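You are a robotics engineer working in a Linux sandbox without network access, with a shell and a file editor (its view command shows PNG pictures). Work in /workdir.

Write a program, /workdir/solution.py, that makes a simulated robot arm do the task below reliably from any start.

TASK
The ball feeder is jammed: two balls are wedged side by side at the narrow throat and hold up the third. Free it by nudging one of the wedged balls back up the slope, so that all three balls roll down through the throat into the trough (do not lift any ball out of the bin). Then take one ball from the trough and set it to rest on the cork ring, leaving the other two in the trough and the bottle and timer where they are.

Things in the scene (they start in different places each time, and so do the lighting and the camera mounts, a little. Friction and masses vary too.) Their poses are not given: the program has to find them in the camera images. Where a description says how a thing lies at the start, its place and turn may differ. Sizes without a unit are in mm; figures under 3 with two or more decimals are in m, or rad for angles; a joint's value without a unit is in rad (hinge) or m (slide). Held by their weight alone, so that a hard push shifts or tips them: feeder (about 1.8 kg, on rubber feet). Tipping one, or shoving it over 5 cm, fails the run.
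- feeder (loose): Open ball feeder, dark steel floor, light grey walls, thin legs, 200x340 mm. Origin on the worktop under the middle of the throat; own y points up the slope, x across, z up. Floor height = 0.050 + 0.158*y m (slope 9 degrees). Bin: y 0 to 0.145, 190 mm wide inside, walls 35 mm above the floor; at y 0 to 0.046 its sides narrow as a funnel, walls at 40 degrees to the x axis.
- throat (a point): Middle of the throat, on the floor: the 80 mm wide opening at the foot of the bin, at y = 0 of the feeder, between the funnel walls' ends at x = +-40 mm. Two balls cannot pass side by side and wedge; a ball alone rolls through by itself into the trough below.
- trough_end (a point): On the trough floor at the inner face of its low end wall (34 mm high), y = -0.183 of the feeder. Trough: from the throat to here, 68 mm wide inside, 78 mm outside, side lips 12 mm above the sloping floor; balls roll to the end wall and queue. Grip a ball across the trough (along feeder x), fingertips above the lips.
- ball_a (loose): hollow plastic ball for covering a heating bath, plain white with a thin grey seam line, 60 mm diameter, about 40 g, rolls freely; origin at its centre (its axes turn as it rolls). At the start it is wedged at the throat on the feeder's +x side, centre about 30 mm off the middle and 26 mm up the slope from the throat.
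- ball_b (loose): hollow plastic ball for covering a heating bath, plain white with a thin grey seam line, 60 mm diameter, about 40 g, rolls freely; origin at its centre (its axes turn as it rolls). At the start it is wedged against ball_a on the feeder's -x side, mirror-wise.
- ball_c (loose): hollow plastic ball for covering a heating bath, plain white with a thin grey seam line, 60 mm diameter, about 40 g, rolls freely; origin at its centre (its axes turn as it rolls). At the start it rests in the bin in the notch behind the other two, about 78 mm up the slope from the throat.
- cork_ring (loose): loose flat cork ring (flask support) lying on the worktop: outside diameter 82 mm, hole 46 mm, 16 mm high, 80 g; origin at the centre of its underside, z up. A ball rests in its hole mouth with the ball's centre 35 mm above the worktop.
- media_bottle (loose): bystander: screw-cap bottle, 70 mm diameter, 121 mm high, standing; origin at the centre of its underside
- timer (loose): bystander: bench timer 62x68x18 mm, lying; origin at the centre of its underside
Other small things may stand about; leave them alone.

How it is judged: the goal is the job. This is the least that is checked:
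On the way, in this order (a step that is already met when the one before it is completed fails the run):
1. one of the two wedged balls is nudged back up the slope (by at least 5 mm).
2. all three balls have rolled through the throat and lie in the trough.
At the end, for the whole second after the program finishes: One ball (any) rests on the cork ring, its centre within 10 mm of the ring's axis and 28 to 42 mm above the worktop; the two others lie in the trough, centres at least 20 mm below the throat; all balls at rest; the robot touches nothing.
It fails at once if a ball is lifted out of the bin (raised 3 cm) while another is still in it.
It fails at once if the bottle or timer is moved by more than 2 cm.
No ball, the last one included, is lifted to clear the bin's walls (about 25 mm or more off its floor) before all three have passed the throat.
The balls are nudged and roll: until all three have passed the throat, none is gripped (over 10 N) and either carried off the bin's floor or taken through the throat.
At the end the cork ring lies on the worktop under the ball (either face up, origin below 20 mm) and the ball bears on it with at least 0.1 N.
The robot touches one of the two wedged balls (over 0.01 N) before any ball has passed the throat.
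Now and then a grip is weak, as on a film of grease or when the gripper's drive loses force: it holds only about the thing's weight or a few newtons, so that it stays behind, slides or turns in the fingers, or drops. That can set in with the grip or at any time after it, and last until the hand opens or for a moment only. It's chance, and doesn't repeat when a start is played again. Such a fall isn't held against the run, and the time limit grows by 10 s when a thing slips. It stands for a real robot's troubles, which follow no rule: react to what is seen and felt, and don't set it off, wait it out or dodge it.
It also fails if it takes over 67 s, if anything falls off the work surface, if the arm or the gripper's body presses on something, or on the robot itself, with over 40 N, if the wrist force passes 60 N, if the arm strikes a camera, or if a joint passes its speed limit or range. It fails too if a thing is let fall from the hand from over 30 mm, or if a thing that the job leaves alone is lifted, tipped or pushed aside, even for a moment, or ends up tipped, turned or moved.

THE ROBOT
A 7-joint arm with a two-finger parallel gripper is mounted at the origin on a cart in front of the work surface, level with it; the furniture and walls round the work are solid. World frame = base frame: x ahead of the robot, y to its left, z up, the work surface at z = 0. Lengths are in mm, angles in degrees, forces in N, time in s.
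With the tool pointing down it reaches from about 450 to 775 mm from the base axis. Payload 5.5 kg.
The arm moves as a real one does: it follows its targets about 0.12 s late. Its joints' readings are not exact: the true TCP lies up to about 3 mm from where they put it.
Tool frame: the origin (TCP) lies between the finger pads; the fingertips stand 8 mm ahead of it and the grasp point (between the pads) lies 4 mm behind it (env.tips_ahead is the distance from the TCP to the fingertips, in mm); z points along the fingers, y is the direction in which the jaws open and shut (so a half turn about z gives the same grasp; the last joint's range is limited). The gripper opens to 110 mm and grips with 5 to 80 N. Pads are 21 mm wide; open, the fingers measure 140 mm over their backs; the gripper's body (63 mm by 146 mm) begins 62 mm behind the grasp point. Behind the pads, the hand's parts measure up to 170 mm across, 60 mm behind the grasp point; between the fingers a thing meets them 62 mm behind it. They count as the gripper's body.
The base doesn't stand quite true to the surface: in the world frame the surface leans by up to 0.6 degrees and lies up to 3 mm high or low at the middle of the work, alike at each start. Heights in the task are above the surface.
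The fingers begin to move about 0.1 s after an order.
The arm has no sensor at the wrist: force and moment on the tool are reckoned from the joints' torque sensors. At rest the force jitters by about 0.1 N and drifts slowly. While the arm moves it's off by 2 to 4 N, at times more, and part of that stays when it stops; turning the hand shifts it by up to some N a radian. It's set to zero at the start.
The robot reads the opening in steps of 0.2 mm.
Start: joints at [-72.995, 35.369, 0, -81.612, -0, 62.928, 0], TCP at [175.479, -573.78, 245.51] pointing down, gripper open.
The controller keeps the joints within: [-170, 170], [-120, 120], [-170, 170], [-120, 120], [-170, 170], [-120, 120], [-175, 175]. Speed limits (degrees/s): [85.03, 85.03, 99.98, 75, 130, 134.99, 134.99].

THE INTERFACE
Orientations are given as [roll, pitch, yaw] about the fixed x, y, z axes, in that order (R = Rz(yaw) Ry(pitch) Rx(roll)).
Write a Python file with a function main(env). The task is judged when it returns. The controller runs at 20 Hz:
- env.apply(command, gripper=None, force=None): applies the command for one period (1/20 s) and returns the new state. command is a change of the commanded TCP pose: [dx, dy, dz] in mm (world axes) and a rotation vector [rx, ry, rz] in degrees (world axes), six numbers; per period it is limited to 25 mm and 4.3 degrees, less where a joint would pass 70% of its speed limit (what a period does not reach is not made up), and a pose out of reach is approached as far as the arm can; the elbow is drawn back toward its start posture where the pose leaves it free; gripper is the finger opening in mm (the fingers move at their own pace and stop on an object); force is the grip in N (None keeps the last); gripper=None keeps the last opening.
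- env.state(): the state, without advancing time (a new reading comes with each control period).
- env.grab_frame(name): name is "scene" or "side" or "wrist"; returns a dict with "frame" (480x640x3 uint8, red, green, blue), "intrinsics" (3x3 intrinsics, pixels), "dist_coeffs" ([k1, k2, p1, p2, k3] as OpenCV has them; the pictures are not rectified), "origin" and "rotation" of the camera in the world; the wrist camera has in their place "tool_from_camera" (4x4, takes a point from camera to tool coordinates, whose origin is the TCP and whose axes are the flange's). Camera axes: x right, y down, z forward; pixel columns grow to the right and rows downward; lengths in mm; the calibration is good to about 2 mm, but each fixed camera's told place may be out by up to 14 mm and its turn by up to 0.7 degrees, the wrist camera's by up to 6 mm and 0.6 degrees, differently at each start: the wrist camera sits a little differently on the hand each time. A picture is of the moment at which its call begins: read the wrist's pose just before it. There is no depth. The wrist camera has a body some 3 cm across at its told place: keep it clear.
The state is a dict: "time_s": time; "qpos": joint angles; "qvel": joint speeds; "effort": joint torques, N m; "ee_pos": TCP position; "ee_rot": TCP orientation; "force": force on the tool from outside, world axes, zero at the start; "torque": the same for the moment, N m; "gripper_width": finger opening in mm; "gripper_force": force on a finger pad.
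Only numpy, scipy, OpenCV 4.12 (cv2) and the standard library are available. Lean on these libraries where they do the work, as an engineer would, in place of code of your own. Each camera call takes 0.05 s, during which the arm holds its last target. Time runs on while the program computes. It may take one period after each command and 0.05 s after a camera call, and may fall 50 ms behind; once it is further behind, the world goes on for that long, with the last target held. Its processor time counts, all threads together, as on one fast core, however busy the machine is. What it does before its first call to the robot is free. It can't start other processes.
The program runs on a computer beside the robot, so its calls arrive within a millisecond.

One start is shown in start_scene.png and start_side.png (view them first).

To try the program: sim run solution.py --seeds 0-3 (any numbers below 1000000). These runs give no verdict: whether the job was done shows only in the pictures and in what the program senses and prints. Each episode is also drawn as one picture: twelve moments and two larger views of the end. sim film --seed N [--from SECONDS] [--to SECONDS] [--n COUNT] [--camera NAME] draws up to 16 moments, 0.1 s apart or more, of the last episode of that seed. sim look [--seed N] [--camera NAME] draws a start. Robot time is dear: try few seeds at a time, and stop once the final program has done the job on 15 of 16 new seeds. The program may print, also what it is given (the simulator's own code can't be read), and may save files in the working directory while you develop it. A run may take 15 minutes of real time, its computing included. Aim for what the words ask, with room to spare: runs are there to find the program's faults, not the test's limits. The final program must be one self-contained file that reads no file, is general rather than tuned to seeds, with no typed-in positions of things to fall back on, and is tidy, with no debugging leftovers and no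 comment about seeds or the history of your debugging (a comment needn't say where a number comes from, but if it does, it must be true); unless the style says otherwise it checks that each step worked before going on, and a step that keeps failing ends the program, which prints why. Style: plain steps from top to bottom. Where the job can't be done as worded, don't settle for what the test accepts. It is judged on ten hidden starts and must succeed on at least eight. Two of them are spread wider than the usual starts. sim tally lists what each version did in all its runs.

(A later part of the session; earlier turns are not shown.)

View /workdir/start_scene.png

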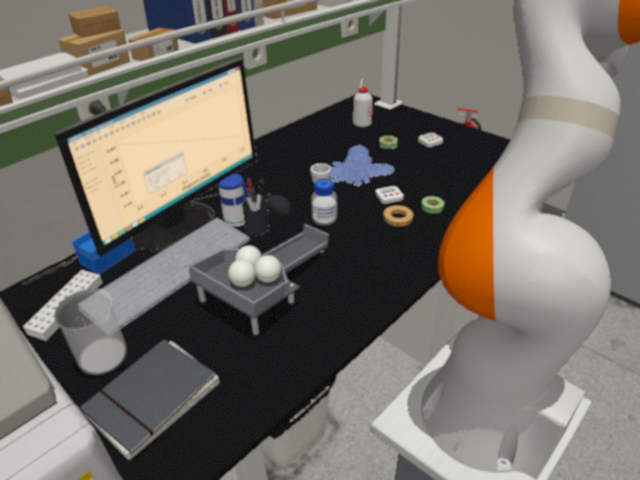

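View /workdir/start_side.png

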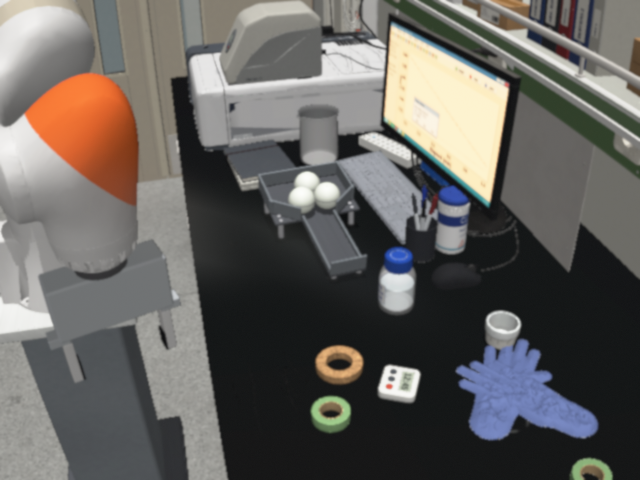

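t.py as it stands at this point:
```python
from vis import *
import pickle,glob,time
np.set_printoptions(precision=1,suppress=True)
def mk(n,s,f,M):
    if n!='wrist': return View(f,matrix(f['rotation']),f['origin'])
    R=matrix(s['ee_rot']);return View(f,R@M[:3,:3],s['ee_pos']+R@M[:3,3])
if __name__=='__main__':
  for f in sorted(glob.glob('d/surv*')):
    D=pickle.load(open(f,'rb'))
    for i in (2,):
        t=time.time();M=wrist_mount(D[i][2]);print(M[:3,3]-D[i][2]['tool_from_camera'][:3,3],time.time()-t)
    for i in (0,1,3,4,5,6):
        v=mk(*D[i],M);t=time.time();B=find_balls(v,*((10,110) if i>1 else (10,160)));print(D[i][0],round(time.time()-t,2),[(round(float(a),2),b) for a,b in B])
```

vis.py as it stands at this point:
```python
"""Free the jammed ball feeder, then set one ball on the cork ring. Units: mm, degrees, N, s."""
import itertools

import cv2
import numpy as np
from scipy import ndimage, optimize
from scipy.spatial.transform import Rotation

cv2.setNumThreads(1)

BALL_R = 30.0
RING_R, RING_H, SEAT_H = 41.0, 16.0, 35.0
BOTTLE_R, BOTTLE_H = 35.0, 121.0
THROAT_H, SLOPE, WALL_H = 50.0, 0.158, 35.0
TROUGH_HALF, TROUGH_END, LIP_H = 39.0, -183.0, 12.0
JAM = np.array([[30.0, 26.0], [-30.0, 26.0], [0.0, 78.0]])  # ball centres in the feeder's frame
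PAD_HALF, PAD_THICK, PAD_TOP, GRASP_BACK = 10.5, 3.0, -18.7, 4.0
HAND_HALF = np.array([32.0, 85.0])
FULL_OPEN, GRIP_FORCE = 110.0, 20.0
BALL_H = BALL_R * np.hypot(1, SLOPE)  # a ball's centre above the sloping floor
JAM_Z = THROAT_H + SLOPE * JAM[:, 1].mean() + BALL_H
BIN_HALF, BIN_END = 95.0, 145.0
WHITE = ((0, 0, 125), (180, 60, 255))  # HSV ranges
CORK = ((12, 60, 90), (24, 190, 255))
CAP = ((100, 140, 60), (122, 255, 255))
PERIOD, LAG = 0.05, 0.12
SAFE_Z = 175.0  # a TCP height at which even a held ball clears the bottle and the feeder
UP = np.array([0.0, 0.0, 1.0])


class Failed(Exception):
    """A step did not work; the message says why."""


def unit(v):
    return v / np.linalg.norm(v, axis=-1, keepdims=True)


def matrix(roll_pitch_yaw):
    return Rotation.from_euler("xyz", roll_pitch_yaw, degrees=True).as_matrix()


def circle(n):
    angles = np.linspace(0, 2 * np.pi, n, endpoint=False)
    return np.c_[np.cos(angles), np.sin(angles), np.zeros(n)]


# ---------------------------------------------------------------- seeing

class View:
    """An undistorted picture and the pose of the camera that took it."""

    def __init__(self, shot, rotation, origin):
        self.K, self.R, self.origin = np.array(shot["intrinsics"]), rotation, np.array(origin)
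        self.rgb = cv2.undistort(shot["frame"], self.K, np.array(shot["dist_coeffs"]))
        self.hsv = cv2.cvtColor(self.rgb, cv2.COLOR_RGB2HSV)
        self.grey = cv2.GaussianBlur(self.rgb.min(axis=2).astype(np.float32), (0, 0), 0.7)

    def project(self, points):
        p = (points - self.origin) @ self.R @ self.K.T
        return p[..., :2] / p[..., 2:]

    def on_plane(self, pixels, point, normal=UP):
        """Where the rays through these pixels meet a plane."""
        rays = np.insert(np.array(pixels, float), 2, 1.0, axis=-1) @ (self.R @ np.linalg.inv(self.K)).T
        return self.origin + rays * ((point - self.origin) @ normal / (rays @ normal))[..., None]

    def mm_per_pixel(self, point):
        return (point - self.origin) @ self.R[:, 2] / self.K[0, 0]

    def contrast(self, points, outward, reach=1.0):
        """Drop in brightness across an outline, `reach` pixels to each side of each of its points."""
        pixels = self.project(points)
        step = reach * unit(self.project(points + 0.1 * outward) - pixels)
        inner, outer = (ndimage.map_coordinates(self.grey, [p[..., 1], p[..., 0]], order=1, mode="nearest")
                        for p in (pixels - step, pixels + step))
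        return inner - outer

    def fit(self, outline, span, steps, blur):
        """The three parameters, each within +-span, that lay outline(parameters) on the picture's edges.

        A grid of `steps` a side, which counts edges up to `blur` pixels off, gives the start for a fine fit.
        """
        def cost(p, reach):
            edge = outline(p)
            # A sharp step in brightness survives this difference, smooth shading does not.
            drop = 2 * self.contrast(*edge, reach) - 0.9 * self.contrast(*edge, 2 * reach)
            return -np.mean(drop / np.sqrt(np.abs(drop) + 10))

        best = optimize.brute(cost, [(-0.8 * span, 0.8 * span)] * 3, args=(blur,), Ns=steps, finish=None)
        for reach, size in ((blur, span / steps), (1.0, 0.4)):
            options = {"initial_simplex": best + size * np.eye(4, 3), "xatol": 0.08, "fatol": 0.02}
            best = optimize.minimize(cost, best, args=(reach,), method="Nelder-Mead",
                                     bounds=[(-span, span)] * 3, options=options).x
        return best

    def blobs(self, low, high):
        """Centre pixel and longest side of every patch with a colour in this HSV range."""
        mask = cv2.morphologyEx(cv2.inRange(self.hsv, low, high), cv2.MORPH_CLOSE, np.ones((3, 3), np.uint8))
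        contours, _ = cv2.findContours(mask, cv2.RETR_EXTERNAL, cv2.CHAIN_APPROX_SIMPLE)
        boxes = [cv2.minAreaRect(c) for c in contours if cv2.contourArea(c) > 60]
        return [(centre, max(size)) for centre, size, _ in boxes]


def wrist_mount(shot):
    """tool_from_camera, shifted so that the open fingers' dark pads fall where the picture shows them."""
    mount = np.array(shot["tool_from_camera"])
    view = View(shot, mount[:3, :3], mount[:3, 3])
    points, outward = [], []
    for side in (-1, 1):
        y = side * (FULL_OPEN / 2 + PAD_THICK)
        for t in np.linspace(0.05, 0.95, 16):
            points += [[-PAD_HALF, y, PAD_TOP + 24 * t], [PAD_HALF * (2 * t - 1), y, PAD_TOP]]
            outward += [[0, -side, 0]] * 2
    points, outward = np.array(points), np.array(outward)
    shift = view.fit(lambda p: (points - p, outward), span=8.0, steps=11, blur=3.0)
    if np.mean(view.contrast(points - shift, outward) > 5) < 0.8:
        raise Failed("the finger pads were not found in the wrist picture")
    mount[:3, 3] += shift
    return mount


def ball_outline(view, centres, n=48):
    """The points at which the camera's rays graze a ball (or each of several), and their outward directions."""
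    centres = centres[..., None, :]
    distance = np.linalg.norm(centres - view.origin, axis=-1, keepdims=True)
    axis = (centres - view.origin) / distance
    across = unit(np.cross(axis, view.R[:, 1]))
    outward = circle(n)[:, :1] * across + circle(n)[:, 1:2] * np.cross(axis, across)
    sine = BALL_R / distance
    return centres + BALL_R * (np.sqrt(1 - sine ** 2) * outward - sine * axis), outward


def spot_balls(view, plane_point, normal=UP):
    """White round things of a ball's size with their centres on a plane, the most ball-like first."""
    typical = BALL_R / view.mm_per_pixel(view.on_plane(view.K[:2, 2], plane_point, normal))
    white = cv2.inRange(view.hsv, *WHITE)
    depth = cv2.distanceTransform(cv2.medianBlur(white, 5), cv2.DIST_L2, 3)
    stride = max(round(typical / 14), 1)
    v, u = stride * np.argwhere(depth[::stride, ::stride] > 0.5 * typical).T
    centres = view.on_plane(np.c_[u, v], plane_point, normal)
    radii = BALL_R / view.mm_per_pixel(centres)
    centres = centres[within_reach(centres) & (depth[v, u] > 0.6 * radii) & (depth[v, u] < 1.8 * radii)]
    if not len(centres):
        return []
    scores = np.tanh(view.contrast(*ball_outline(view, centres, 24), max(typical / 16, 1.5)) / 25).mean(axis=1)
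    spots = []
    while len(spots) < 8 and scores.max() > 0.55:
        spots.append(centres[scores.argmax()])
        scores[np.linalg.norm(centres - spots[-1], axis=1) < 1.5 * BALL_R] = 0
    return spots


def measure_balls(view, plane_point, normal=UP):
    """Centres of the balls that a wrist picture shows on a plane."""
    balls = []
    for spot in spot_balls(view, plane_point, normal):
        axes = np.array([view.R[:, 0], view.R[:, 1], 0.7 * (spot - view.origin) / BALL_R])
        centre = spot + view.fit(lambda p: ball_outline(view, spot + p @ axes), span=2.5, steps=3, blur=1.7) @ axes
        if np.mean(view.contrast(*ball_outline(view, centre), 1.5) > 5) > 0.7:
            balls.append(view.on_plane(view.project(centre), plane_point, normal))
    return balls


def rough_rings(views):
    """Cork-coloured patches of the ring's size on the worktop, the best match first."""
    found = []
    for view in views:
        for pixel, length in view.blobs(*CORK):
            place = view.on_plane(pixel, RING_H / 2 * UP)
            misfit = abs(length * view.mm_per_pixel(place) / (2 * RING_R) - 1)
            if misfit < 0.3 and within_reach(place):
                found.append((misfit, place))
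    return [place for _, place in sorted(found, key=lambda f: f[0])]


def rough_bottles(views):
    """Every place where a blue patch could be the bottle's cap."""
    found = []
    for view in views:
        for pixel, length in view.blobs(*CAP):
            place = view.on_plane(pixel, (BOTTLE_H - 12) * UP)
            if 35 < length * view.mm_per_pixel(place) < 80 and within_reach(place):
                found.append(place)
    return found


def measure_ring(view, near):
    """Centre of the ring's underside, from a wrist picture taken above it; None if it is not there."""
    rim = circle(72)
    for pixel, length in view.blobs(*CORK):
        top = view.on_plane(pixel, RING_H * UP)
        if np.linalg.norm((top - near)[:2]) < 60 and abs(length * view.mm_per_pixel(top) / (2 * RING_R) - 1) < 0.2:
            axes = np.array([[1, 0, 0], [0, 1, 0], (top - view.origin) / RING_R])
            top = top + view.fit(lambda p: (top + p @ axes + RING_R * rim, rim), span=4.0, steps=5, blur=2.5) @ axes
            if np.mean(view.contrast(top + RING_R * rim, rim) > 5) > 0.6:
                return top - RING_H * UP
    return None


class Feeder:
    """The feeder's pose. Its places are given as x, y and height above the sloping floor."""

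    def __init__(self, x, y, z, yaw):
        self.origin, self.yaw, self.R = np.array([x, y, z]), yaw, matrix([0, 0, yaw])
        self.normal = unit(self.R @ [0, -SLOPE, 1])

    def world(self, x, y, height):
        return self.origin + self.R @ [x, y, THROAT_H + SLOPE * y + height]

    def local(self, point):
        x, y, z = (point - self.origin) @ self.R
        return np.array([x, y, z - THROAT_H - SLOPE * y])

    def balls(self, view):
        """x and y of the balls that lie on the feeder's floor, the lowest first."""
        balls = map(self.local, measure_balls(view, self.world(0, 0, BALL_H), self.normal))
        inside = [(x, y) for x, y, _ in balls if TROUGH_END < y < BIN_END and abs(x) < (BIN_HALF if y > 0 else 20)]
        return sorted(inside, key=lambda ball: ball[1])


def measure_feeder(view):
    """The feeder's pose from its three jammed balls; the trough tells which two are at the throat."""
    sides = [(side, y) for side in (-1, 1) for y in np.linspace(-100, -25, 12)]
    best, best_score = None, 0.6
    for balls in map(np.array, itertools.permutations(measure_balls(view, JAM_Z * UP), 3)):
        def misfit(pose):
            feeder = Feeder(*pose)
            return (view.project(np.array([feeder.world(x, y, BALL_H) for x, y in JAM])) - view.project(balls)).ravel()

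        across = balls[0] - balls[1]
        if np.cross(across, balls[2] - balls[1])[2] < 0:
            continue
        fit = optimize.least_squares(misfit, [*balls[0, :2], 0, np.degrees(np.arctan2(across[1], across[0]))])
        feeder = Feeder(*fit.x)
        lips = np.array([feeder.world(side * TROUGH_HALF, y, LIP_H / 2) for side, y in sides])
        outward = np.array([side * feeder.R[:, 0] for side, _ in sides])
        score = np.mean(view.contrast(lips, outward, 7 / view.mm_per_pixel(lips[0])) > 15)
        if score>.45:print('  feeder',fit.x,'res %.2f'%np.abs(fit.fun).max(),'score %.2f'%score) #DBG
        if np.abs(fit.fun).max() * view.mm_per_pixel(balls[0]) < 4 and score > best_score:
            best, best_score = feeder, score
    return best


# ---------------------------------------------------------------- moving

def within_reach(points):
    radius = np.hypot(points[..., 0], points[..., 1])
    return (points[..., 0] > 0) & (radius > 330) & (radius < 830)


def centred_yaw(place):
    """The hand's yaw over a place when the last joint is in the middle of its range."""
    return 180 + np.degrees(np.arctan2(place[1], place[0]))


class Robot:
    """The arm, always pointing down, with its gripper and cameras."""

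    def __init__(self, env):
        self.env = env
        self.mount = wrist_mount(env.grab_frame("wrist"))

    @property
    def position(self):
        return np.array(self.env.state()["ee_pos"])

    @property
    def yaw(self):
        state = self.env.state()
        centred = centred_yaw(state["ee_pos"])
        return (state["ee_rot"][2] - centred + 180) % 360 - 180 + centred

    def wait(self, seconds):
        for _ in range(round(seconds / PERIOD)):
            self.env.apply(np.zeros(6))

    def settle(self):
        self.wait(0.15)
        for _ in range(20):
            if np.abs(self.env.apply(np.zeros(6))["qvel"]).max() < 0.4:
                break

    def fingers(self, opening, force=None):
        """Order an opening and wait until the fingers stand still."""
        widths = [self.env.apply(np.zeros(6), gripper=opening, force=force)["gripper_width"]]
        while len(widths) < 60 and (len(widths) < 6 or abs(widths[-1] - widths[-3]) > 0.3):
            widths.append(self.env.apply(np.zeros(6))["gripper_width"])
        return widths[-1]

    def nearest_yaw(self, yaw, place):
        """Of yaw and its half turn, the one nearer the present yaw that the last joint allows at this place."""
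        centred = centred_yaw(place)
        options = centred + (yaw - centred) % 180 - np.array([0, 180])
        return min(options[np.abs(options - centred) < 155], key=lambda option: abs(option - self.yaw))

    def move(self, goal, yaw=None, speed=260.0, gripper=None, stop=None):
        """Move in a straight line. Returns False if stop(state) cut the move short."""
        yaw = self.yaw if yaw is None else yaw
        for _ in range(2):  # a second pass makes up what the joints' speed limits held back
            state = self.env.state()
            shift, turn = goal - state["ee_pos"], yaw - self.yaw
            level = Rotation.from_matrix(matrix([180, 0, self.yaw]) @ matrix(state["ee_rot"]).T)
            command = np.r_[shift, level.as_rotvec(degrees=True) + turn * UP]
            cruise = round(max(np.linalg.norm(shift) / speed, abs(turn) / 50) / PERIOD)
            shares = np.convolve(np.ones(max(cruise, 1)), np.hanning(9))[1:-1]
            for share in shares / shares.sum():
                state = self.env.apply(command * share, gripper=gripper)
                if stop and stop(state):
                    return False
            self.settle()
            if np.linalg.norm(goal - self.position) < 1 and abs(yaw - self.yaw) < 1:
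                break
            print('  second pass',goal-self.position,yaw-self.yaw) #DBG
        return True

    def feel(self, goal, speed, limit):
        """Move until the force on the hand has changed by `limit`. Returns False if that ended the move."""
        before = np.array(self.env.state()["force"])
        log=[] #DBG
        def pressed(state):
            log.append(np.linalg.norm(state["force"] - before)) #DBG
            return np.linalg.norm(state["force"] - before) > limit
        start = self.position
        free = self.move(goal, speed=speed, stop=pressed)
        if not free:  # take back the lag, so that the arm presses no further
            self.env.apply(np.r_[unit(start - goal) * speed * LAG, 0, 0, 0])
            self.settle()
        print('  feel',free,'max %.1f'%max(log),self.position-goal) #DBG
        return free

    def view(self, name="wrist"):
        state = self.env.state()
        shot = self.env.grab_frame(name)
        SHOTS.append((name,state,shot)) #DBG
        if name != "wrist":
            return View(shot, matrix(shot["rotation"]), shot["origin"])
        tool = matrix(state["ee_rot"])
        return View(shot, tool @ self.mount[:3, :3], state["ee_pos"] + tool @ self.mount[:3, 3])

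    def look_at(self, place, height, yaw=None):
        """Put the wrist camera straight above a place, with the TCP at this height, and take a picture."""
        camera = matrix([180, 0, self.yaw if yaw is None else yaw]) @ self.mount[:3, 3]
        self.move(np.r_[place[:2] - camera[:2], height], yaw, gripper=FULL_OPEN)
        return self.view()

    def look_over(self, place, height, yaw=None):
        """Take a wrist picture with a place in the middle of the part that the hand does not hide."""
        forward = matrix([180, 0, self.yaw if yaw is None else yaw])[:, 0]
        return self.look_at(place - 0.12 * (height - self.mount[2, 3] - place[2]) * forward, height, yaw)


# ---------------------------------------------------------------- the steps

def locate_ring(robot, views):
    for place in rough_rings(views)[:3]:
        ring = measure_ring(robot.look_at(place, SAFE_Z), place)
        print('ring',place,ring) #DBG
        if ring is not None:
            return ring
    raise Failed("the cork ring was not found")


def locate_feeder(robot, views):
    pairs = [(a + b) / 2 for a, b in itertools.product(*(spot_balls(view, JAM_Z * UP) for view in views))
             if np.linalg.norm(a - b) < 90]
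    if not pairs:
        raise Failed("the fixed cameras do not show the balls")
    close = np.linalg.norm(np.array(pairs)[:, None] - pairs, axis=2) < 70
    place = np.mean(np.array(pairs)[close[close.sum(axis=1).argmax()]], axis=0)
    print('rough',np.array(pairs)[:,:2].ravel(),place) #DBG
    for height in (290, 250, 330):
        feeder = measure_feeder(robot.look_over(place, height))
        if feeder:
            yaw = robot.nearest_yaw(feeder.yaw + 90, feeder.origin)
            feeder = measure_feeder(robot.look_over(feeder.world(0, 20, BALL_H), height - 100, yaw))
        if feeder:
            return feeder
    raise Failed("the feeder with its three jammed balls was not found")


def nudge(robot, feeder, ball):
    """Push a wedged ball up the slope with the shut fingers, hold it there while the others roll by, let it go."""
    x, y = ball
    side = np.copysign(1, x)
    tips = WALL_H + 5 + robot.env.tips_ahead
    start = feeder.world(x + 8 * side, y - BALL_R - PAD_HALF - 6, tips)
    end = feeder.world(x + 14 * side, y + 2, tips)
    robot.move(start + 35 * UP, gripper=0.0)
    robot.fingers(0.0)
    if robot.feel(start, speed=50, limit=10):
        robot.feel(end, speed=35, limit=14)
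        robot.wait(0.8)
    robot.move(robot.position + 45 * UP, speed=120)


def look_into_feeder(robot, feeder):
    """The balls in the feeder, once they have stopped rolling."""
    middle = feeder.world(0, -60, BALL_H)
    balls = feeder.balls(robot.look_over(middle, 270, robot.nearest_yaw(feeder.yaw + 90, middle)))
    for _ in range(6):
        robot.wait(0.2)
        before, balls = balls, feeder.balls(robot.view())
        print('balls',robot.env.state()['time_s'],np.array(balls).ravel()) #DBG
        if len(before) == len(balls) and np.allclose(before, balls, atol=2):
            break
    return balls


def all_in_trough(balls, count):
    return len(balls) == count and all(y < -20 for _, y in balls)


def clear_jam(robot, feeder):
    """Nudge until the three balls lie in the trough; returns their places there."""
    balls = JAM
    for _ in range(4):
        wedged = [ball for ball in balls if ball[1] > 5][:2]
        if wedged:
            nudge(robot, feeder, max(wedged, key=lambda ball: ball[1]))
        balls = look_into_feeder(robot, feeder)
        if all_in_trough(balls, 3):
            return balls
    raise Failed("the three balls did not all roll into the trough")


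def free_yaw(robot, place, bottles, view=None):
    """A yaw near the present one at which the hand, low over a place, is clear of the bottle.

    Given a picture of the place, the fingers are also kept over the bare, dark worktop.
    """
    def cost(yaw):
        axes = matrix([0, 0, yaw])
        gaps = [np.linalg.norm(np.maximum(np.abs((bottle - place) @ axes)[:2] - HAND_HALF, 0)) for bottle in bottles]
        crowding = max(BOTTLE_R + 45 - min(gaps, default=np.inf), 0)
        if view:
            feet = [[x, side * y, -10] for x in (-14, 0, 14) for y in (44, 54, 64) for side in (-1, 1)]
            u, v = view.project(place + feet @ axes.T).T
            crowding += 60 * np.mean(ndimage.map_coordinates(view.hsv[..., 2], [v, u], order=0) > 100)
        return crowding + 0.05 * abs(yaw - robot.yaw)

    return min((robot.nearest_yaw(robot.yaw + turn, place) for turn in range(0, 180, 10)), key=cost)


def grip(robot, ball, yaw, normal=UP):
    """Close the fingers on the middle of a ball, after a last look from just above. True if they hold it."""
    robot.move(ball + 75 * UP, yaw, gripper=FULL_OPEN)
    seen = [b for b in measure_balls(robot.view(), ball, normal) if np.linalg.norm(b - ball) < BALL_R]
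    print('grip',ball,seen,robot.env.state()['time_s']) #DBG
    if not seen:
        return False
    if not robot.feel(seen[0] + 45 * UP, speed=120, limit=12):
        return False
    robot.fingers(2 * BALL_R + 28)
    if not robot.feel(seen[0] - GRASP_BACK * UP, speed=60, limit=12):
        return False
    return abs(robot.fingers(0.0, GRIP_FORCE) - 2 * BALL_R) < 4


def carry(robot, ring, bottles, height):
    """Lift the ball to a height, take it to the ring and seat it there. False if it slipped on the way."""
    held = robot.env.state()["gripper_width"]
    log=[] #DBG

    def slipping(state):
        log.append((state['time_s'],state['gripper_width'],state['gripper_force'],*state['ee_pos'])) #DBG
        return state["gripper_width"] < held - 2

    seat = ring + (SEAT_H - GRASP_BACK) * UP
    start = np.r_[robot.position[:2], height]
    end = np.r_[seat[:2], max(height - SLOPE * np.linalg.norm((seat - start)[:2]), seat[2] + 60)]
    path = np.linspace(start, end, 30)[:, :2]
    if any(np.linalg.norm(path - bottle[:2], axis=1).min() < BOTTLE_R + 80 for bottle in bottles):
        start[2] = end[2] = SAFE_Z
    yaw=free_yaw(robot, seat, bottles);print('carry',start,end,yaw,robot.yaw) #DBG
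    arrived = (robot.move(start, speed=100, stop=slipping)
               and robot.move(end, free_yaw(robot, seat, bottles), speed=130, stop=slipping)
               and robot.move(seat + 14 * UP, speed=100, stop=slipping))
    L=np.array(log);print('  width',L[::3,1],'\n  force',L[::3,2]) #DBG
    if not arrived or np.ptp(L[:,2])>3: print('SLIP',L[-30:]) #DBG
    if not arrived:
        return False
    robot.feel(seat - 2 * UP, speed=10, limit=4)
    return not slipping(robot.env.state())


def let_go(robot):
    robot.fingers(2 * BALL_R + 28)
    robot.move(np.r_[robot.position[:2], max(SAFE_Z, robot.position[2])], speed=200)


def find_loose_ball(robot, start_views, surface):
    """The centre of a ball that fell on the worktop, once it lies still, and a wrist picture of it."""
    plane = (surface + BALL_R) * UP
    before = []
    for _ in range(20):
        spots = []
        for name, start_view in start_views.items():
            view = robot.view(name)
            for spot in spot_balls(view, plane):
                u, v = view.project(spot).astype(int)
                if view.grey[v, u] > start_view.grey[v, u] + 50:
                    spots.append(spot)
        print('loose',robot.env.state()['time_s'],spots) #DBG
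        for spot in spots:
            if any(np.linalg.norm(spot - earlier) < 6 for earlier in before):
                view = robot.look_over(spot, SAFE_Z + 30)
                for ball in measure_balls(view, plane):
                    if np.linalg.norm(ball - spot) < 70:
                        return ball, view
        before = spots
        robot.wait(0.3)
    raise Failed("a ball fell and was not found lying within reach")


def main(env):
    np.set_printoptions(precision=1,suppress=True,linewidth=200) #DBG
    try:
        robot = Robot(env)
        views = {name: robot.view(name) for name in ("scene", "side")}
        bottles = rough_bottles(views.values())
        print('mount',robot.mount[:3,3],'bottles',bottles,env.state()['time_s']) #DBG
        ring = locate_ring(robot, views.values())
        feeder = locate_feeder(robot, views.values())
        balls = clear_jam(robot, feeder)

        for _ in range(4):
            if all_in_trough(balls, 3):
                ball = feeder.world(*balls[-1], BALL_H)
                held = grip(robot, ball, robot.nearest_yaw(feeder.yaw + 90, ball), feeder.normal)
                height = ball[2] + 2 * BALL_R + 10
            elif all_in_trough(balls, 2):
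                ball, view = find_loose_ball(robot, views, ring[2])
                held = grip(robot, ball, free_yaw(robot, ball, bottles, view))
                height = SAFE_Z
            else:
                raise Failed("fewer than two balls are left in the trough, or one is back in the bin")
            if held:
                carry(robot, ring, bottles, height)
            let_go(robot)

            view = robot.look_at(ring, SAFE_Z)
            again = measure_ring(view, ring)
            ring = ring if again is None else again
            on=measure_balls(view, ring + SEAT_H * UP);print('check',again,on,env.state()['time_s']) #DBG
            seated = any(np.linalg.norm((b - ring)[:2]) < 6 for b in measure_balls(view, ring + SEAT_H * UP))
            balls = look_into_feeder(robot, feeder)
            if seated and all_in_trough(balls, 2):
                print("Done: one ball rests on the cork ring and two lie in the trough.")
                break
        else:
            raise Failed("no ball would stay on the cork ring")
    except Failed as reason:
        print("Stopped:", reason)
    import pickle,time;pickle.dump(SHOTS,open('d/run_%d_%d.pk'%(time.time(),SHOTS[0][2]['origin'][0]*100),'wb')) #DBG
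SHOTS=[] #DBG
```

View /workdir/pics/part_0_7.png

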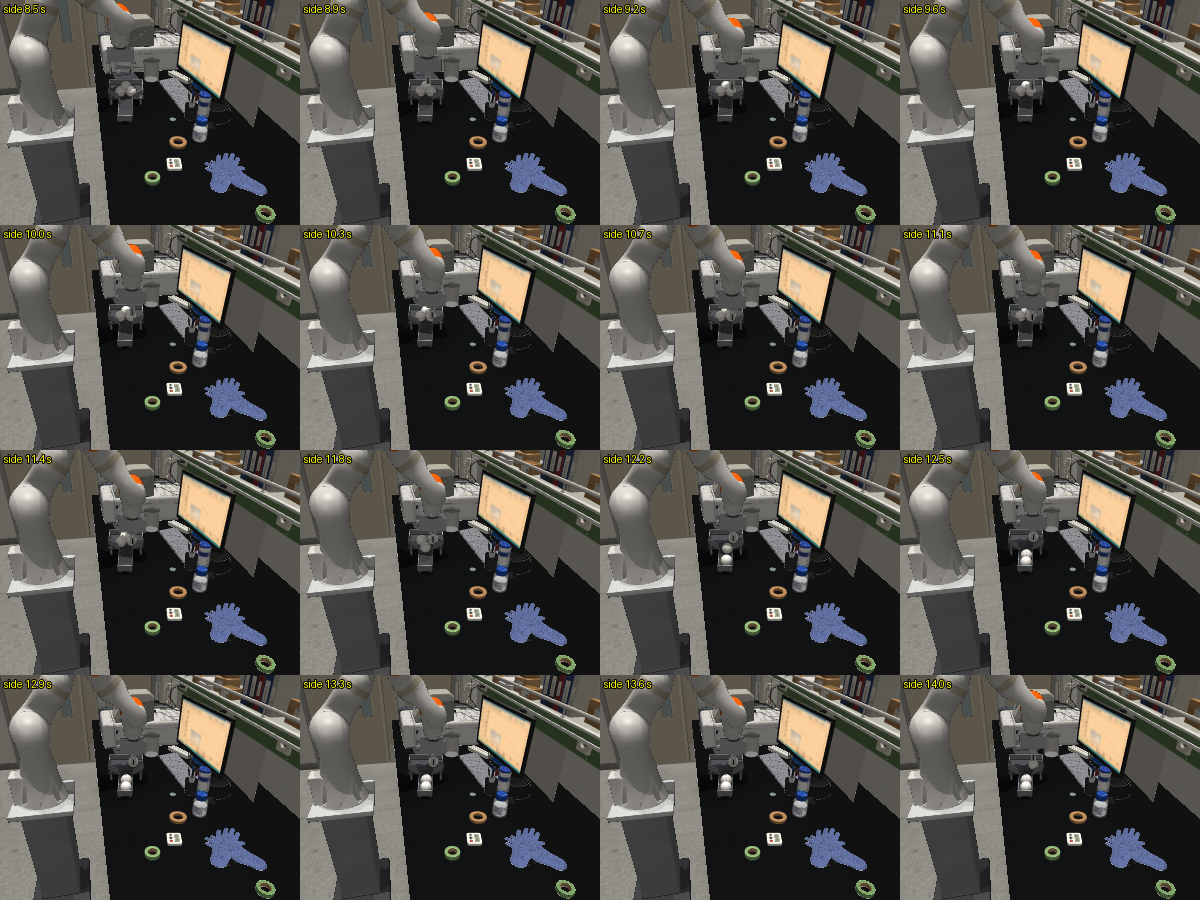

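```bash
cd /workdir; python3 - <<'E'
s=open('vis.py').read()
a=s.index('def carry(');b=s.index('def let_go')
s=s[:a]+'''def dropped(state):
    return state["gripper_width"] < BALL_R


def sag(robot):
    """How far below the grasp point the held ball hangs, as the wrist camera sees it."""
    sags = np.arange(-6.0, 30.0)
    view = robot.view()
    centres = robot.position + (GRASP_BACK - sags[:, None]) * UP
    sc=np.tanh(view.contrast(*ball_outline(view, centres), 2.0) / 25).mean(axis=1);print('  sag',sags[sc.argmax()],'%.2f'%sc.max(),robot.env.state()['gripper_width']) #DBG
    return sags[np.tanh(view.contrast(*ball_outline(view, centres), 2.0) / 25).mean(axis=1).argmax()]


def lift(robot, height):
    """Raise the gripped ball. If it slides or the grip is weak, put it back and return False."""
    down, at_first = robot.position, sag(robot)
    if not robot.move(np.r_[down[:2], height], speed=100, stop=dropped):
        return False
    slid = sag(robot) - at_first
    if slid < 4 and robot.env.state()["gripper_force"] > GRIP_FORCE / 2:
        return True
    print("The grip is weak: putting the ball back.")
    set_down(robot, down, max(slid, 0))
    return False


def set_down(robot, goal, hanging):
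    """Lower the held ball until it is felt to touch. `goal` is where the TCP ends if the ball has not slid."""
    if robot.move(goal + (hanging + 10) * UP, speed=100, stop=dropped):
        robot.feel(goal - 3 * UP, speed=10, limit=4)


def carry(robot, ring, bottles):
    """Take the lifted ball to the ring, sinking as the trough does unless the bottle is near, and seat it."""
    seat = ring + (SEAT_H - GRASP_BACK) * UP
    start = robot.position
    end = np.r_[seat[:2], max(start[2] - SLOPE * np.linalg.norm((seat - start)[:2]), seat[2] + 70)]
    path = np.linspace(start, end, 30)[:, :2]
    if any(np.linalg.norm(path - bottle[:2], axis=1).min() < BOTTLE_R + 80 for bottle in bottles):
        end[2] = SAFE_Z
        robot.move(np.r_[start[:2], SAFE_Z], speed=100, stop=dropped)
    print('carry',start,end,free_yaw(robot, seat, bottles),robot.yaw) #DBG
    if not robot.move(end, free_yaw(robot, seat, bottles), speed=130, stop=dropped):
        print("The ball slipped out of the hand.")
        return
    set_down(robot, seat, max(sag(robot), 0))


'''+s[b:]
s=s.replace('''            if held:
                carry(robot, ring, bottles, height)
''','''            if held and lift(robot, height):
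                carry(robot, ring, bottles)
''').replace("height = ball[2] + 2 * BALL_R + 10","height = ball[2] + 2 * BALL_R + 18")
s=s.replace("robot.look_at(place, SAFE_Z)","robot.look_at(place, LOOK_Z)").replace("robot.look_at(ring, SAFE_Z)","robot.look_at(ring, LOOK_Z)").replace("SAFE_Z + 30","LOOK_Z").replace("UP = np.array","LOOK_Z = 200.0\nUP = np.array").replace("(top - near)[:2]) < 60","(top - near)[:2]) < 80")
open('vis.py','w').write(s)
E
cat > harness.txt <<'E'

_main=main
def main(env):
    """Test harness: opens the fingers for a moment some time after the first grip."""
    class W:
        def __init__(s): s.t0=None;s.n=0;s.tips_ahead=env.tips_ahead;s.state=env.state;s.grab_frame=env.grab_frame
        def apply(s,c,gripper=None,force=None):
            st=env.state()
            if s.t0 is None and st['gripper_force']>15 and 55<st['gripper_width']<62: s.t0=st['time_s']
            if s.t0 and st['time_s']>s.t0+DELAY:
                s.n+=1
                if s.n==1: gripper=64;print('FORCED DROP',st['time_s'],st['ee_pos'])
                if s.n==5 and gripper is None: gripper=0
            return env.apply(c,gripper=gripper,force=force)
    _main(W())
E
mv d/run* old
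for p in "8 0.9" "9 2.4" "10 3.6"; do set -- $p; (cat vis.py; echo "DELAY=$2"; cat harness.txt) > drop_$1.py; sim run drop_$1.py --seeds $1 | grep -v "feel True\|feeder \[" ; done
```

```text
seed 8: ran (45.4 s, 0.7 s of it while the program computed)
  peaks (forces smoothed over 0.04 s; joint_speed as a share of its limit): {'wrist_N': 3.32, 'joint_speed': 0.58}
  printed:
    mount [ -71.9   22.8 -128.1] bottles [array([ 718.8, -264.2,  109. ]), array([ 690.3, -266.1,  109. ])] 0.2167
    ring [ 567.9 -407.7    8. ] [ 568.3 -392.2   -0.1]
    rough [ 486.5  -12.   454.3  -16.3  465.9   14.8  500.7   16.4  468.5   12.1  480.2   43.3  518.7   -4.6  486.5   -8.9  498.2   22.3  706.3 -344.7] [484.4   7.5  87.2]
    balls 15.35 [  11.5 -157.2   -9.3 -102.2   10.2  -44.9]
    balls 15.6 [  11.5 -157.2   -9.4 -102.2   11.3  -46.5]
    grip [497.9 -63.5  76.8] [array([498.2, -62.4,  77. ])] 16.7
      sag 1.0 0.64 59.29
    FORCED DROP 20.35 [498.3 -62.4 123.4]
      sag 8.0 0.13 0.726
    The grip is weak: putting the ball back.
    check [ 568.1 -392.    -0.6] [array([ 683.5, -257.3,   34.4])] 24.7
    balls 27.7417 [  11.5 -157.2   -9.3 -102.    11.4  -45.8]
    grip [497.9 -62.8  76.9] [array([498.3, -62.3,  77. ])] 28.85
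      sag 1.0 0.64 59.29
      sag 1.0 0.61 59.29
    carry [498.3 -62.3 154.9] [ 568.1 -392.   101.6] 99.04020815241955 99.04020815241957
      sag 0.0 0.72 59.29
      feel False max 4.2 [ 0.1 -0.   6.2]
    check [ 567.3 -392.6   -0.4] [array([ 567.4, -392.9,   34.6]), array([ 683.6, -257.2,   34.6])] 41.15
    balls 44.1 [  11.6 -157.2   -9.2 -101.9]
    Done: one ball rests on the cork ring and two lie in the trough.
seed 8 drawn, picture: /workdir/pics/film_15_8.png
1 run
seed 9: stopped at 25.58 s: the force at the wrist passed 60 N (25.58 s, 0.37 s of it while the program computed)
  peaks (forces smoothed over 0.04 s; joint_speed as a share of its limit): {'wrist_N': 60.23, 'joint_speed': 0.36}
  printed:
    mount [ -70.2   27.3 -127.8] bottles [array([ 722.2, -281.9,  109. ]), array([ 714. , -285.3,  109. ])] 0.225
    ring [ 515.  -386.2    8. ] [ 527.2 -394.9   -0.1]
    rough [442.5   6.2 475.5  11.7 453.3  35.8 457.5  33.5 490.5  39.1 468.3  63.2 476.2  11.8 509.1  17.3 487.   41.4] [473.3  28.9  87.2]
    balls 15.9667 [  11.2 -158.8   -9.6 -102.9   -7.   -43.1]
    grip [488.  -66.1  77. ] [array([487.8, -65.2,  77.1])] 17.0167
      sag -1.0 0.51 59.29
      sag 0.0 0.63 59.29
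    carry [487.8 -65.2 154.9] [ 527.2 -394.9  102.5] 99.01897572812106 99.01897572812103
    FORCED DROP 22.2167 [ 498.4 -153.1  141. ]
      sag 14.0 0.12 42.108
      second pass [-0.8  2.3 -2.5] 0.04171537775275169
seed 9 drawn, picture: /workdir/pics/film_16_9.png
1 run
seed 10: ran (28.4 s, 0.95 s of it while the program computed)
  peaks (forces smoothed over 0.04 s; joint_speed as a share of its limit): {'wrist_N': 2.59, 'joint_speed': 0.47}
  printed:
    mount [ -73.7   21.1 -132.8] bottles [array([ 685.3, -279.2,  109. ]), array([ 685.8, -256.9,  109. ])] 0.2917
    ring [ 374.8 -311.9    8. ] [ 379.6 -317.4    0.8]
    rough [ 530.2  -21.6  498.7  -14.1  504.7  -42.1  473.1  -34.5  633.  -312.1  535.3  -45.8  503.7  -38.3] [507.6 -32.7  87.2]
    balls 14.1333 [  11.4 -157.5   -9.3 -102.1   11.5  -45.9]
    grip [ 503.9 -131.8   77.5] [array([ 503. , -131.8,   77.5])] 15.1833
      sag 0.0 0.71 59.29
      sag 2.0 0.74 59.29
    carry [ 503.  -131.8  155.5] [ 379.6 -317.4  120.3] 77.68569450474331 77.68569450474331
    FORCED DROP 21.5833 [ 379.8 -317.1  120.4]
      sag 2.0 0.77 62.194
    check [ 378.8 -317.3    0.5] [array([ 378.5, -317.6,   35.5]), array([ 489.4, -235.5,   35.5])] 24.5333
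    balls 27.1 [  11.4 -157.5   -9.1 -101.8]
    Done: one ball rests on the cork ring and two lie in the trough.
seed 10 drawn, picture: /workdir/pics/film_17_10.png
1 run
```

```bash
cd /workdir; sim film --seed 9 --from 22 --to 25.6 --n 12 --camera wrist; sim film --seed 9 --from 22 --to 25.6 --n 12 --camera side
```

```text
picture: /workdir/pics/part_1_9.png
picture: /workdir/pics/part_2_9.png
```

View /workdir/pics/part_1_9.png

View /workdir/pics/part_2_9.png

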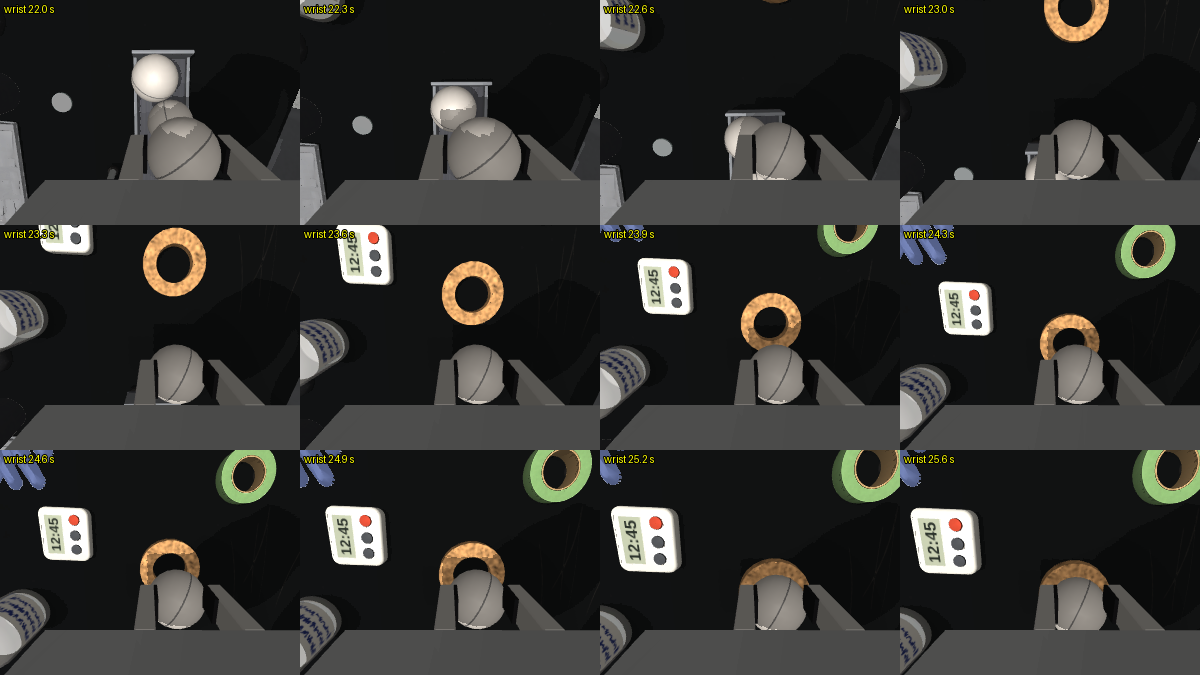

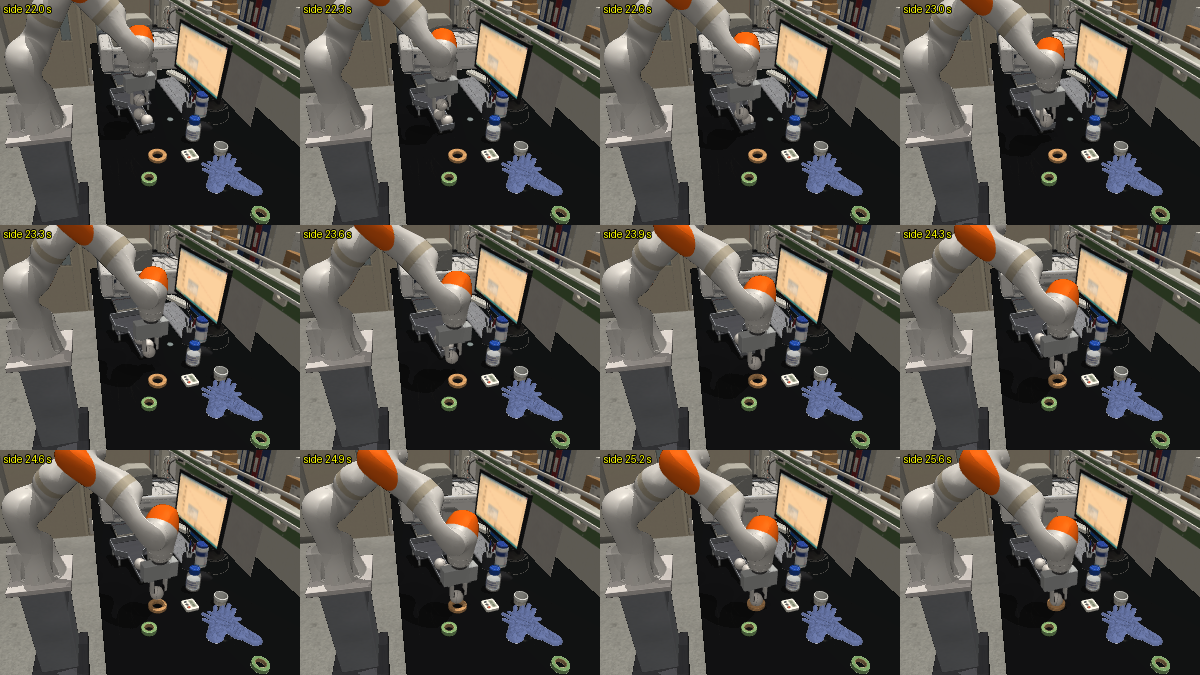

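```bash
cd /workdir; python3 - <<'E'
s=open('vis.py').read()
a=s.index('def dropped(');b=s.index('def let_go')
s=s[:a]+'''def sliding(state):
    """The ball has left the flat of the pads."""
    return state["gripper_width"] < 2 * BALL_R - 3


def dropped(state):
    return state["gripper_width"] < BALL_R


def offset_in_hand(robot):
    """The held ball's centre less the grasp point, as the wrist camera sees it; None if no ball is seen there."""
    forward = matrix([0, 0, robot.yaw])[:, 0]
    offsets = np.array([x * forward - z * UP for x in range(-24, 25) for z in range(-6, 44, 2)])
    view = robot.view()
    scores = ball_likeness(view, robot.position + GRASP_BACK * UP + offsets, 2.5)
    print('  offset',offsets[scores.argmax()],'%.2f'%scores.max(),robot.env.state()['gripper_width']) #DBG
    return offsets[scores.argmax()] if scores.max() > 0.35 else None


def set_down(robot, centre, offset):
    """Lower the held ball until it is felt to touch, with its centre about at `centre`."""
    if dropped(robot.env.state()):
        return
    goal = centre - GRASP_BACK * UP - (0 if offset is None else offset)
    robot.move(np.r_[goal[:2], robot.position[2]], speed=60)
    if offset is None or robot.feel(goal + 12 * UP, speed=60, limit=8):
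        robot.feel(goal - 4 * UP, speed=10, limit=4)


def lift(robot, height):
    """Raise the gripped ball. If it stays behind, slides or is held weakly, leave it where it was and return False."""
    centre = robot.position + GRASP_BACK * UP
    if not robot.move(np.r_[centre[:2], height], speed=100, stop=sliding):
        robot.settle()
    offset, state = offset_in_hand(robot), robot.env.state()
    slid = sliding(state) or (offset is not None and offset[2] < -5)
    if not slid and state["gripper_force"] > GRIP_FORCE / 2:
        return True
    print("The ball slipped as it was lifted.")
    set_down(robot, centre, offset)
    return False


def carry(robot, ring, bottles):
    """Take the lifted ball to the ring, sinking as the trough does unless the bottle is near, and seat it."""
    seat = ring + SEAT_H * UP
    start, yaw = robot.position, free_yaw(robot, seat, bottles)
    end = np.r_[seat[:2], max(start[2] - SLOPE * np.linalg.norm((seat - start)[:2]), seat[2] + 66)]
    path = np.linspace(start, end, 30)[:, :2]
    if any(np.linalg.norm(path - bottle[:2], axis=1).min() < BOTTLE_R + 80 for bottle in bottles):
        end[2] = SAFE_Z
        robot.move(np.r_[start[:2], SAFE_Z], speed=100)
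    print('carry',start,end,yaw,robot.yaw) #DBG
    if not robot.move(end, yaw, speed=130, stop=sliding):
        print("The ball slipped on the way.")
        robot.settle()
        # If it is still held, it hangs lower than before.
        if not (robot.move(robot.position + BALL_R * UP, speed=60, stop=dropped)
                and robot.move(end + BALL_R * UP, yaw, speed=90, stop=dropped)):
            return
    set_down(robot, seat, offset_in_hand(robot))


'''+s[b:]
s=s.replace("    scores = np.tanh(view.contrast(*ball_outline(view, centres, 24), max(typical / 16, 1.5)) / 25).mean(axis=1)","    scores = ball_likeness(view, centres, max(typical / 16, 1.5))")
s=s.replace('def spot_balls(','''def ball_likeness(view, centres, reach):
    """For each centre, roughly the share of a ball's outline there that is brighter inside than outside."""
    return np.tanh(view.contrast(*ball_outline(view, centres, 24), reach) / 25).mean(axis=1)


def spot_balls(''')
s=s.replace("2 * BALL_R) < 4","2 * BALL_R) < 3")
open('vis.py','w').write(s)
E
cat > t5.py <<'E'
from t import *
import vis
class E:
    def __init__(s,st):s.st=st
    def state(s):return s.st
class Rb(Robot):
    def __init__(s,st,v):s.env=E(st);s.v=v
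    def view(s):return s.v
for f in sorted(glob.glob('d/run*')):
    D=pickle.load(open(f,'rb'));M=wrist_mount(D[2][2])
    for d in D:
        if d[1]['gripper_width']<70: offset_in_hand(Rb(d[1],mk(*d,M)))
E
python3 t5.py; mv d/run* old
for p in "9 2.4" "11 3.2"; do set -- $p; (cat vis.py; echo "DELAY=$2"; cat harness.txt) > drop_$1.py; sim run drop_$1.py --seeds $1 | grep -v "feel True\|feeder \[" ; done
```

```text
  offset [-0.  0.  0.] 0.66 59.29
  offset [  1.4  -8.9 -24. ] 0.32 2.178
  offset [-0.  0. -2.] 0.66 59.29
  offset [ 0.2 -1.  -0. ] 0.69 59.29
  offset [ 0.2 -1.  -0. ] 0.76 59.29
  offset [ 0.2  1.  -2. ] 0.73 59.29
  offset [ 0.  0. -2.] 0.76 59.29
  offset [ 0.  0. -2.] 0.78 59.29
seed 9: ran (37.22 s, 0.72 s of it while the program computed)
  peaks (forces smoothed over 0.04 s; joint_speed as a share of its limit): {'wrist_N': 17.55, 'joint_speed': 0.54}
  printed:
    mount [ -70.2   27.3 -127.8] bottles [array([ 720.3, -279.9,  109. ]), array([ 714. , -285.3,  109. ])] 0.2167
    ring [ 515.  -386.2    8. ] [ 527.2 -394.9    0.1]
    rough [442.5   6.2 475.5  11.7 453.3  35.8 457.5  33.5 490.5  39.1 468.3  63.2 476.2  11.8 509.1  17.3 487.   41.4] [473.3  28.9  87.2]
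    balls 16.1583 [  11.2 -158.8   -9.5 -102.9   -7.   -43.1]
    grip [488.  -66.1  77. ] [array([487.9, -65.2,  77.1])] 17.2083
      offset [-0.  0.  0.] 0.65 59.29
    carry [487.9 -65.2 154.9] [ 527.2 -394.9  102.5] 99.03259206685857 99.03259206685853
    FORCED DROP 22.4083 [ 499.2 -159.4  140. ]
    The ball slipped on the way.
      offset [ -1.1   6.9 -34. ] 0.62 41.382000000000005
      feel False max 8.5 [0.1 0.  3.8]
    check [ 527.1 -396.7   -0.6] [array([ 526.9, -397. ,   34.4])] 32.9333
    balls 35.9167 [  14.4 -158.8   -6.9 -102.3]
    Done: one ball rests on the cork ring and two lie in the trough.
seed 9 drawn, picture: /workdir/pics/film_18_9.png
1 run
seed 11: ran (51.03 s, 0.78 s of it while the program computed)
  peaks (forces smoothed over 0.04 s; joint_speed as a share of its limit): {'wrist_N': 10.36, 'joint_speed': 0.4}
  printed:
    mount [ -75.1   26.6 -131.2] bottles [array([ 675.7, -244.2,  109. ]), array([ 687.5, -226. ,  109. ])] 0.15
    ring [ 437.7 -404.4    8. ] [ 432.2 -418.5   -0.6]
    rough [ 692.8 -323.5  524.8    5.5  556.3   -5.   551.2   27.3  582.7   16.7  573.6   52.7] [557.7  19.5  87.2]
    balls 16.7 [  10.  -156.6  -10.9 -101.7   10.3  -45.8]
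    balls 17.05 [  10.  -156.7  -10.9 -101.7   10.3  -45.9]
    grip [546.9 -89.1  77.9] [array([547.8, -89.7,  77.9])] 18.15
      offset [ 0.3  1.  -2. ] 0.67 59.532000000000004
    The ball slipped as it was lifted.
    FORCED DROP 24.1 [547.6 -90.7 100.1]
      feel False max 4.2 [ 0.  -0.  16.6]
    check [ 432.5 -417.    -1. ] [] 28.95
    balls 32.1833 [   9.9 -156.7  -10.9 -101.5   10.3  -45.6]
    grip [547.  -88.8  78. ] [array([547.8, -89.6,  77.9])] 33.2333
      offset [ 0.3  1.  -2. ] 0.67 59.29
    carry [547.8 -89.6 155.9] [ 432.5 -417.   101.1] 73.39926555141716 73.39926555141714
      offset [ 0.3  1.  -2. ] 0.71 59.29
      feel False max 7.7 [ 0.2 -0.1  5.3]
    check [ 431.2 -417.1   -0.5] [array([ 431.3, -417.4,   34.5])] 46.7833
    balls 49.7333 [  10.  -156.6  -10.4 -101.2]
    Done: one ball rests on the cork ring and two lie in the trough.
seed 11 drawn, picture: /workdir/pics/film_19_11.png
1 run
```

```bash
cd /workdir; mv d/run* old; for p in "11 3.2" "12 2.9"; do set -- $p; (cat vis.py; echo "DELAY=$2"; cat harness.txt) > drop_$1.py; sim run drop_$1.py --seeds $1 | grep -v "feel True\|feeder \[" ; done
```

```text
seed 11: ran (51.38 s, 0.68 s of it while the program computed)
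  peaks (forces smoothed over 0.04 s; joint_speed as a share of its limit): {'wrist_N': 7.94, 'joint_speed': 0.39}
  printed:
    mount [ -75.1   26.6 -131.2] bottles [array([ 675.7, -244.2,  109. ]), array([ 688.1, -224.2,  109. ])] 0.2
    ring [ 437.7 -404.4    8. ] [ 432.2 -418.5   -0.7]
    rough [ 692.8 -323.5  524.8    5.5  556.3   -5.   551.2   27.3  582.7   16.7  573.6   52.7] [557.7  19.5  87.2]
    balls 16.85 [   9.9 -156.8  -10.4 -101.5   -7.7  -42.4]
    grip [530.6 -80.6  78.4] [array([531.6, -81.2,  78.4])] 17.9
      offset [0. 0. 0.] 0.69 59.29
    carry [531.6 -81.2 156.4] [ 432.2 -418.5  100.8] 73.40268576409551 73.40268576409551
    FORCED DROP 23.85 [ 477.7 -264.4  126.2]
    The ball slipped on the way.
    check [ 432.4 -417.1   -0.5] [array([ 453.7, -348.9,   34.5])] 26.65
    balls 29.6833 [   9.9 -156.5  -10.4 -101.2]
    loose 29.7833 [array([ 450.1, -349.5,   29.5]), array([ 542.8, -168. ,   29.5]), array([ 536.9, -235.2,   29.5]), array([ 381.9, -555.5,   29.5]), array([ 457.3, -332.7,   29.5]), array([ 533.1, -131.9,   29.5]), array([526.8, -58.9,  29.5])]
    loose 30.1833 [array([ 450.1, -349.5,   29.5]), array([ 542.8, -168. ,   29.5]), array([ 532.1, -233.9,   29.5]), array([ 381.9, -555.5,   29.5]), array([ 457.3, -332.7,   29.5]), array([ 533.1, -131.9,   29.5]), array([526.8, -58.9,  29.5])]
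    grip [ 453.8 -347.9   29.5] [array([ 454.4, -347.5,   29.5])] 33.7333
      offset [-0.6 -1.9  2. ] 0.79 59.29
    carry [ 454.4 -347.5  175. ] [ 432.4 -417.1  163.4] 73.40242514954537 73.40242514954537
      offset [-0.6 -1.9  2. ] 0.71 59.29
      feel False max 5.7 [ 0.1 -0.1  5.3]
    check [ 431.4 -415.7   -0.5] [array([ 431.5, -415.9,   34.5])] 46.9833
    balls 50.075 [  10.  -156.5  -10.4 -101.1]
    Done: one ball rests on the cork ring and two lie in the trough.
seed 11 drawn, picture: /workdir/pics/film_20_11.png
1 run
seed 12: ran (51.03 s, 0.42 s of it while the program computed)
  peaks (forces smoothed over 0.04 s; joint_speed as a share of its limit): {'wrist_N': 2.61, 'joint_speed': 0.5}
  printed:
    mount [ -68.5   24.4 -126.1] bottles [array([ 696.7, -256.9,  109. ]), array([ 677. , -238.1,  109. ]), array([ 791.8, -149.5,  109. ])] 0.225
      second pass [-17.3  11.1  -6.8] 0.0031158603041632205
      second pass [-18.6   7.7  -6.3] 0.0038672860044783874
    ring [ 383.8 -198.     8. ] [ 399.3 -208.8    0.9]
    rough [532.  109.  564.  104.7 551.7 133.9 506.2  87.1 538.2  82.9 525.9 112. ] [536.3 104.9  87.2]
    balls 15.1583 [   1.9 -157.1   11.9  -99.3   -8.8  -43. ]
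    grip [523.7  14.4  78.7] [array([523.2,  14. ,  78.7])] 16.2083
      offset [0. 0. 0.] 0.74 59.29
    carry [523.2  14.  156.7] [ 399.3 -208.8  116.4] 78.4437446264053 78.44374462640529
    FORCED DROP 21.9083 [ 446.2 -124.6  131.7]
    The ball slipped on the way.
    check [ 398.6 -210.1    0.9] [] 24.7083
    balls 27.3667 [   1.5 -157.    11.9  -99.2]
    loose 27.4667 [array([562.4, -78.2,  30.9]), array([ 537.7, -139.8,   30.9]), array([503.4, -44. ,  30.9]), array([522.5,  22.1,  30.9])]
    loose 27.8667 [array([562.4, -78.2,  30.9]), array([ 537.7, -139.8,   30.9]), array([503.4, -44. ,  30.9]), array([522.5,  22.1,  30.9])]
    grip [507.2 -97.1  30.9] [] 29.8667
    check [ 398.6 -210.3    0.6] [] 32.2167
    balls 34.875 [   1.5 -157.    11.9  -99.2]
    loose 34.975 [array([562.6, -78.4,  30.6]), array([ 537.9, -140. ,   30.6]), array([503.5, -43.6,  30.6]), array([522.6,  22.5,  30.6])]
    loose 35.375 [array([562.6, -78.4,  30.6]), array([ 537.9, -140. ,   30.6]), array([503.5, -43.6,  30.6]), array([522.6,  22.5,  30.6])]
    grip [507.3 -97.1  30.6] [] 37.375
    check [ 398.6 -210.2    1. ] [] 39.725
    balls 42.325 [   1.5 -157.    11.9  -99.1]
    loose 42.425 [array([562.3, -78.1,  31. ]), array([ 537.6, -139.7,   31. ]), array([503.4, -44.3,  31. ]), array([522.5,  21.8,  31. ])]
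    loose 42.825 [array([562.3, -78.1,  31. ]), array([ 537.6, -139.7,   31. ]), array([503.4, -44.3,  31. ]), array([522.5,  21.8,  31. ])]
    grip [507.2 -97.2  31. ] [] 44.775
    check [ 398.5 -210.3    1. ] [] 47.125
    balls 49.725 [   1.5 -157.1   11.8  -99.2]
    Stopped: no ball would stay on the cork ring
seed 12 drawn, picture: /workdir/pics/film_21_12.png
1 run
```

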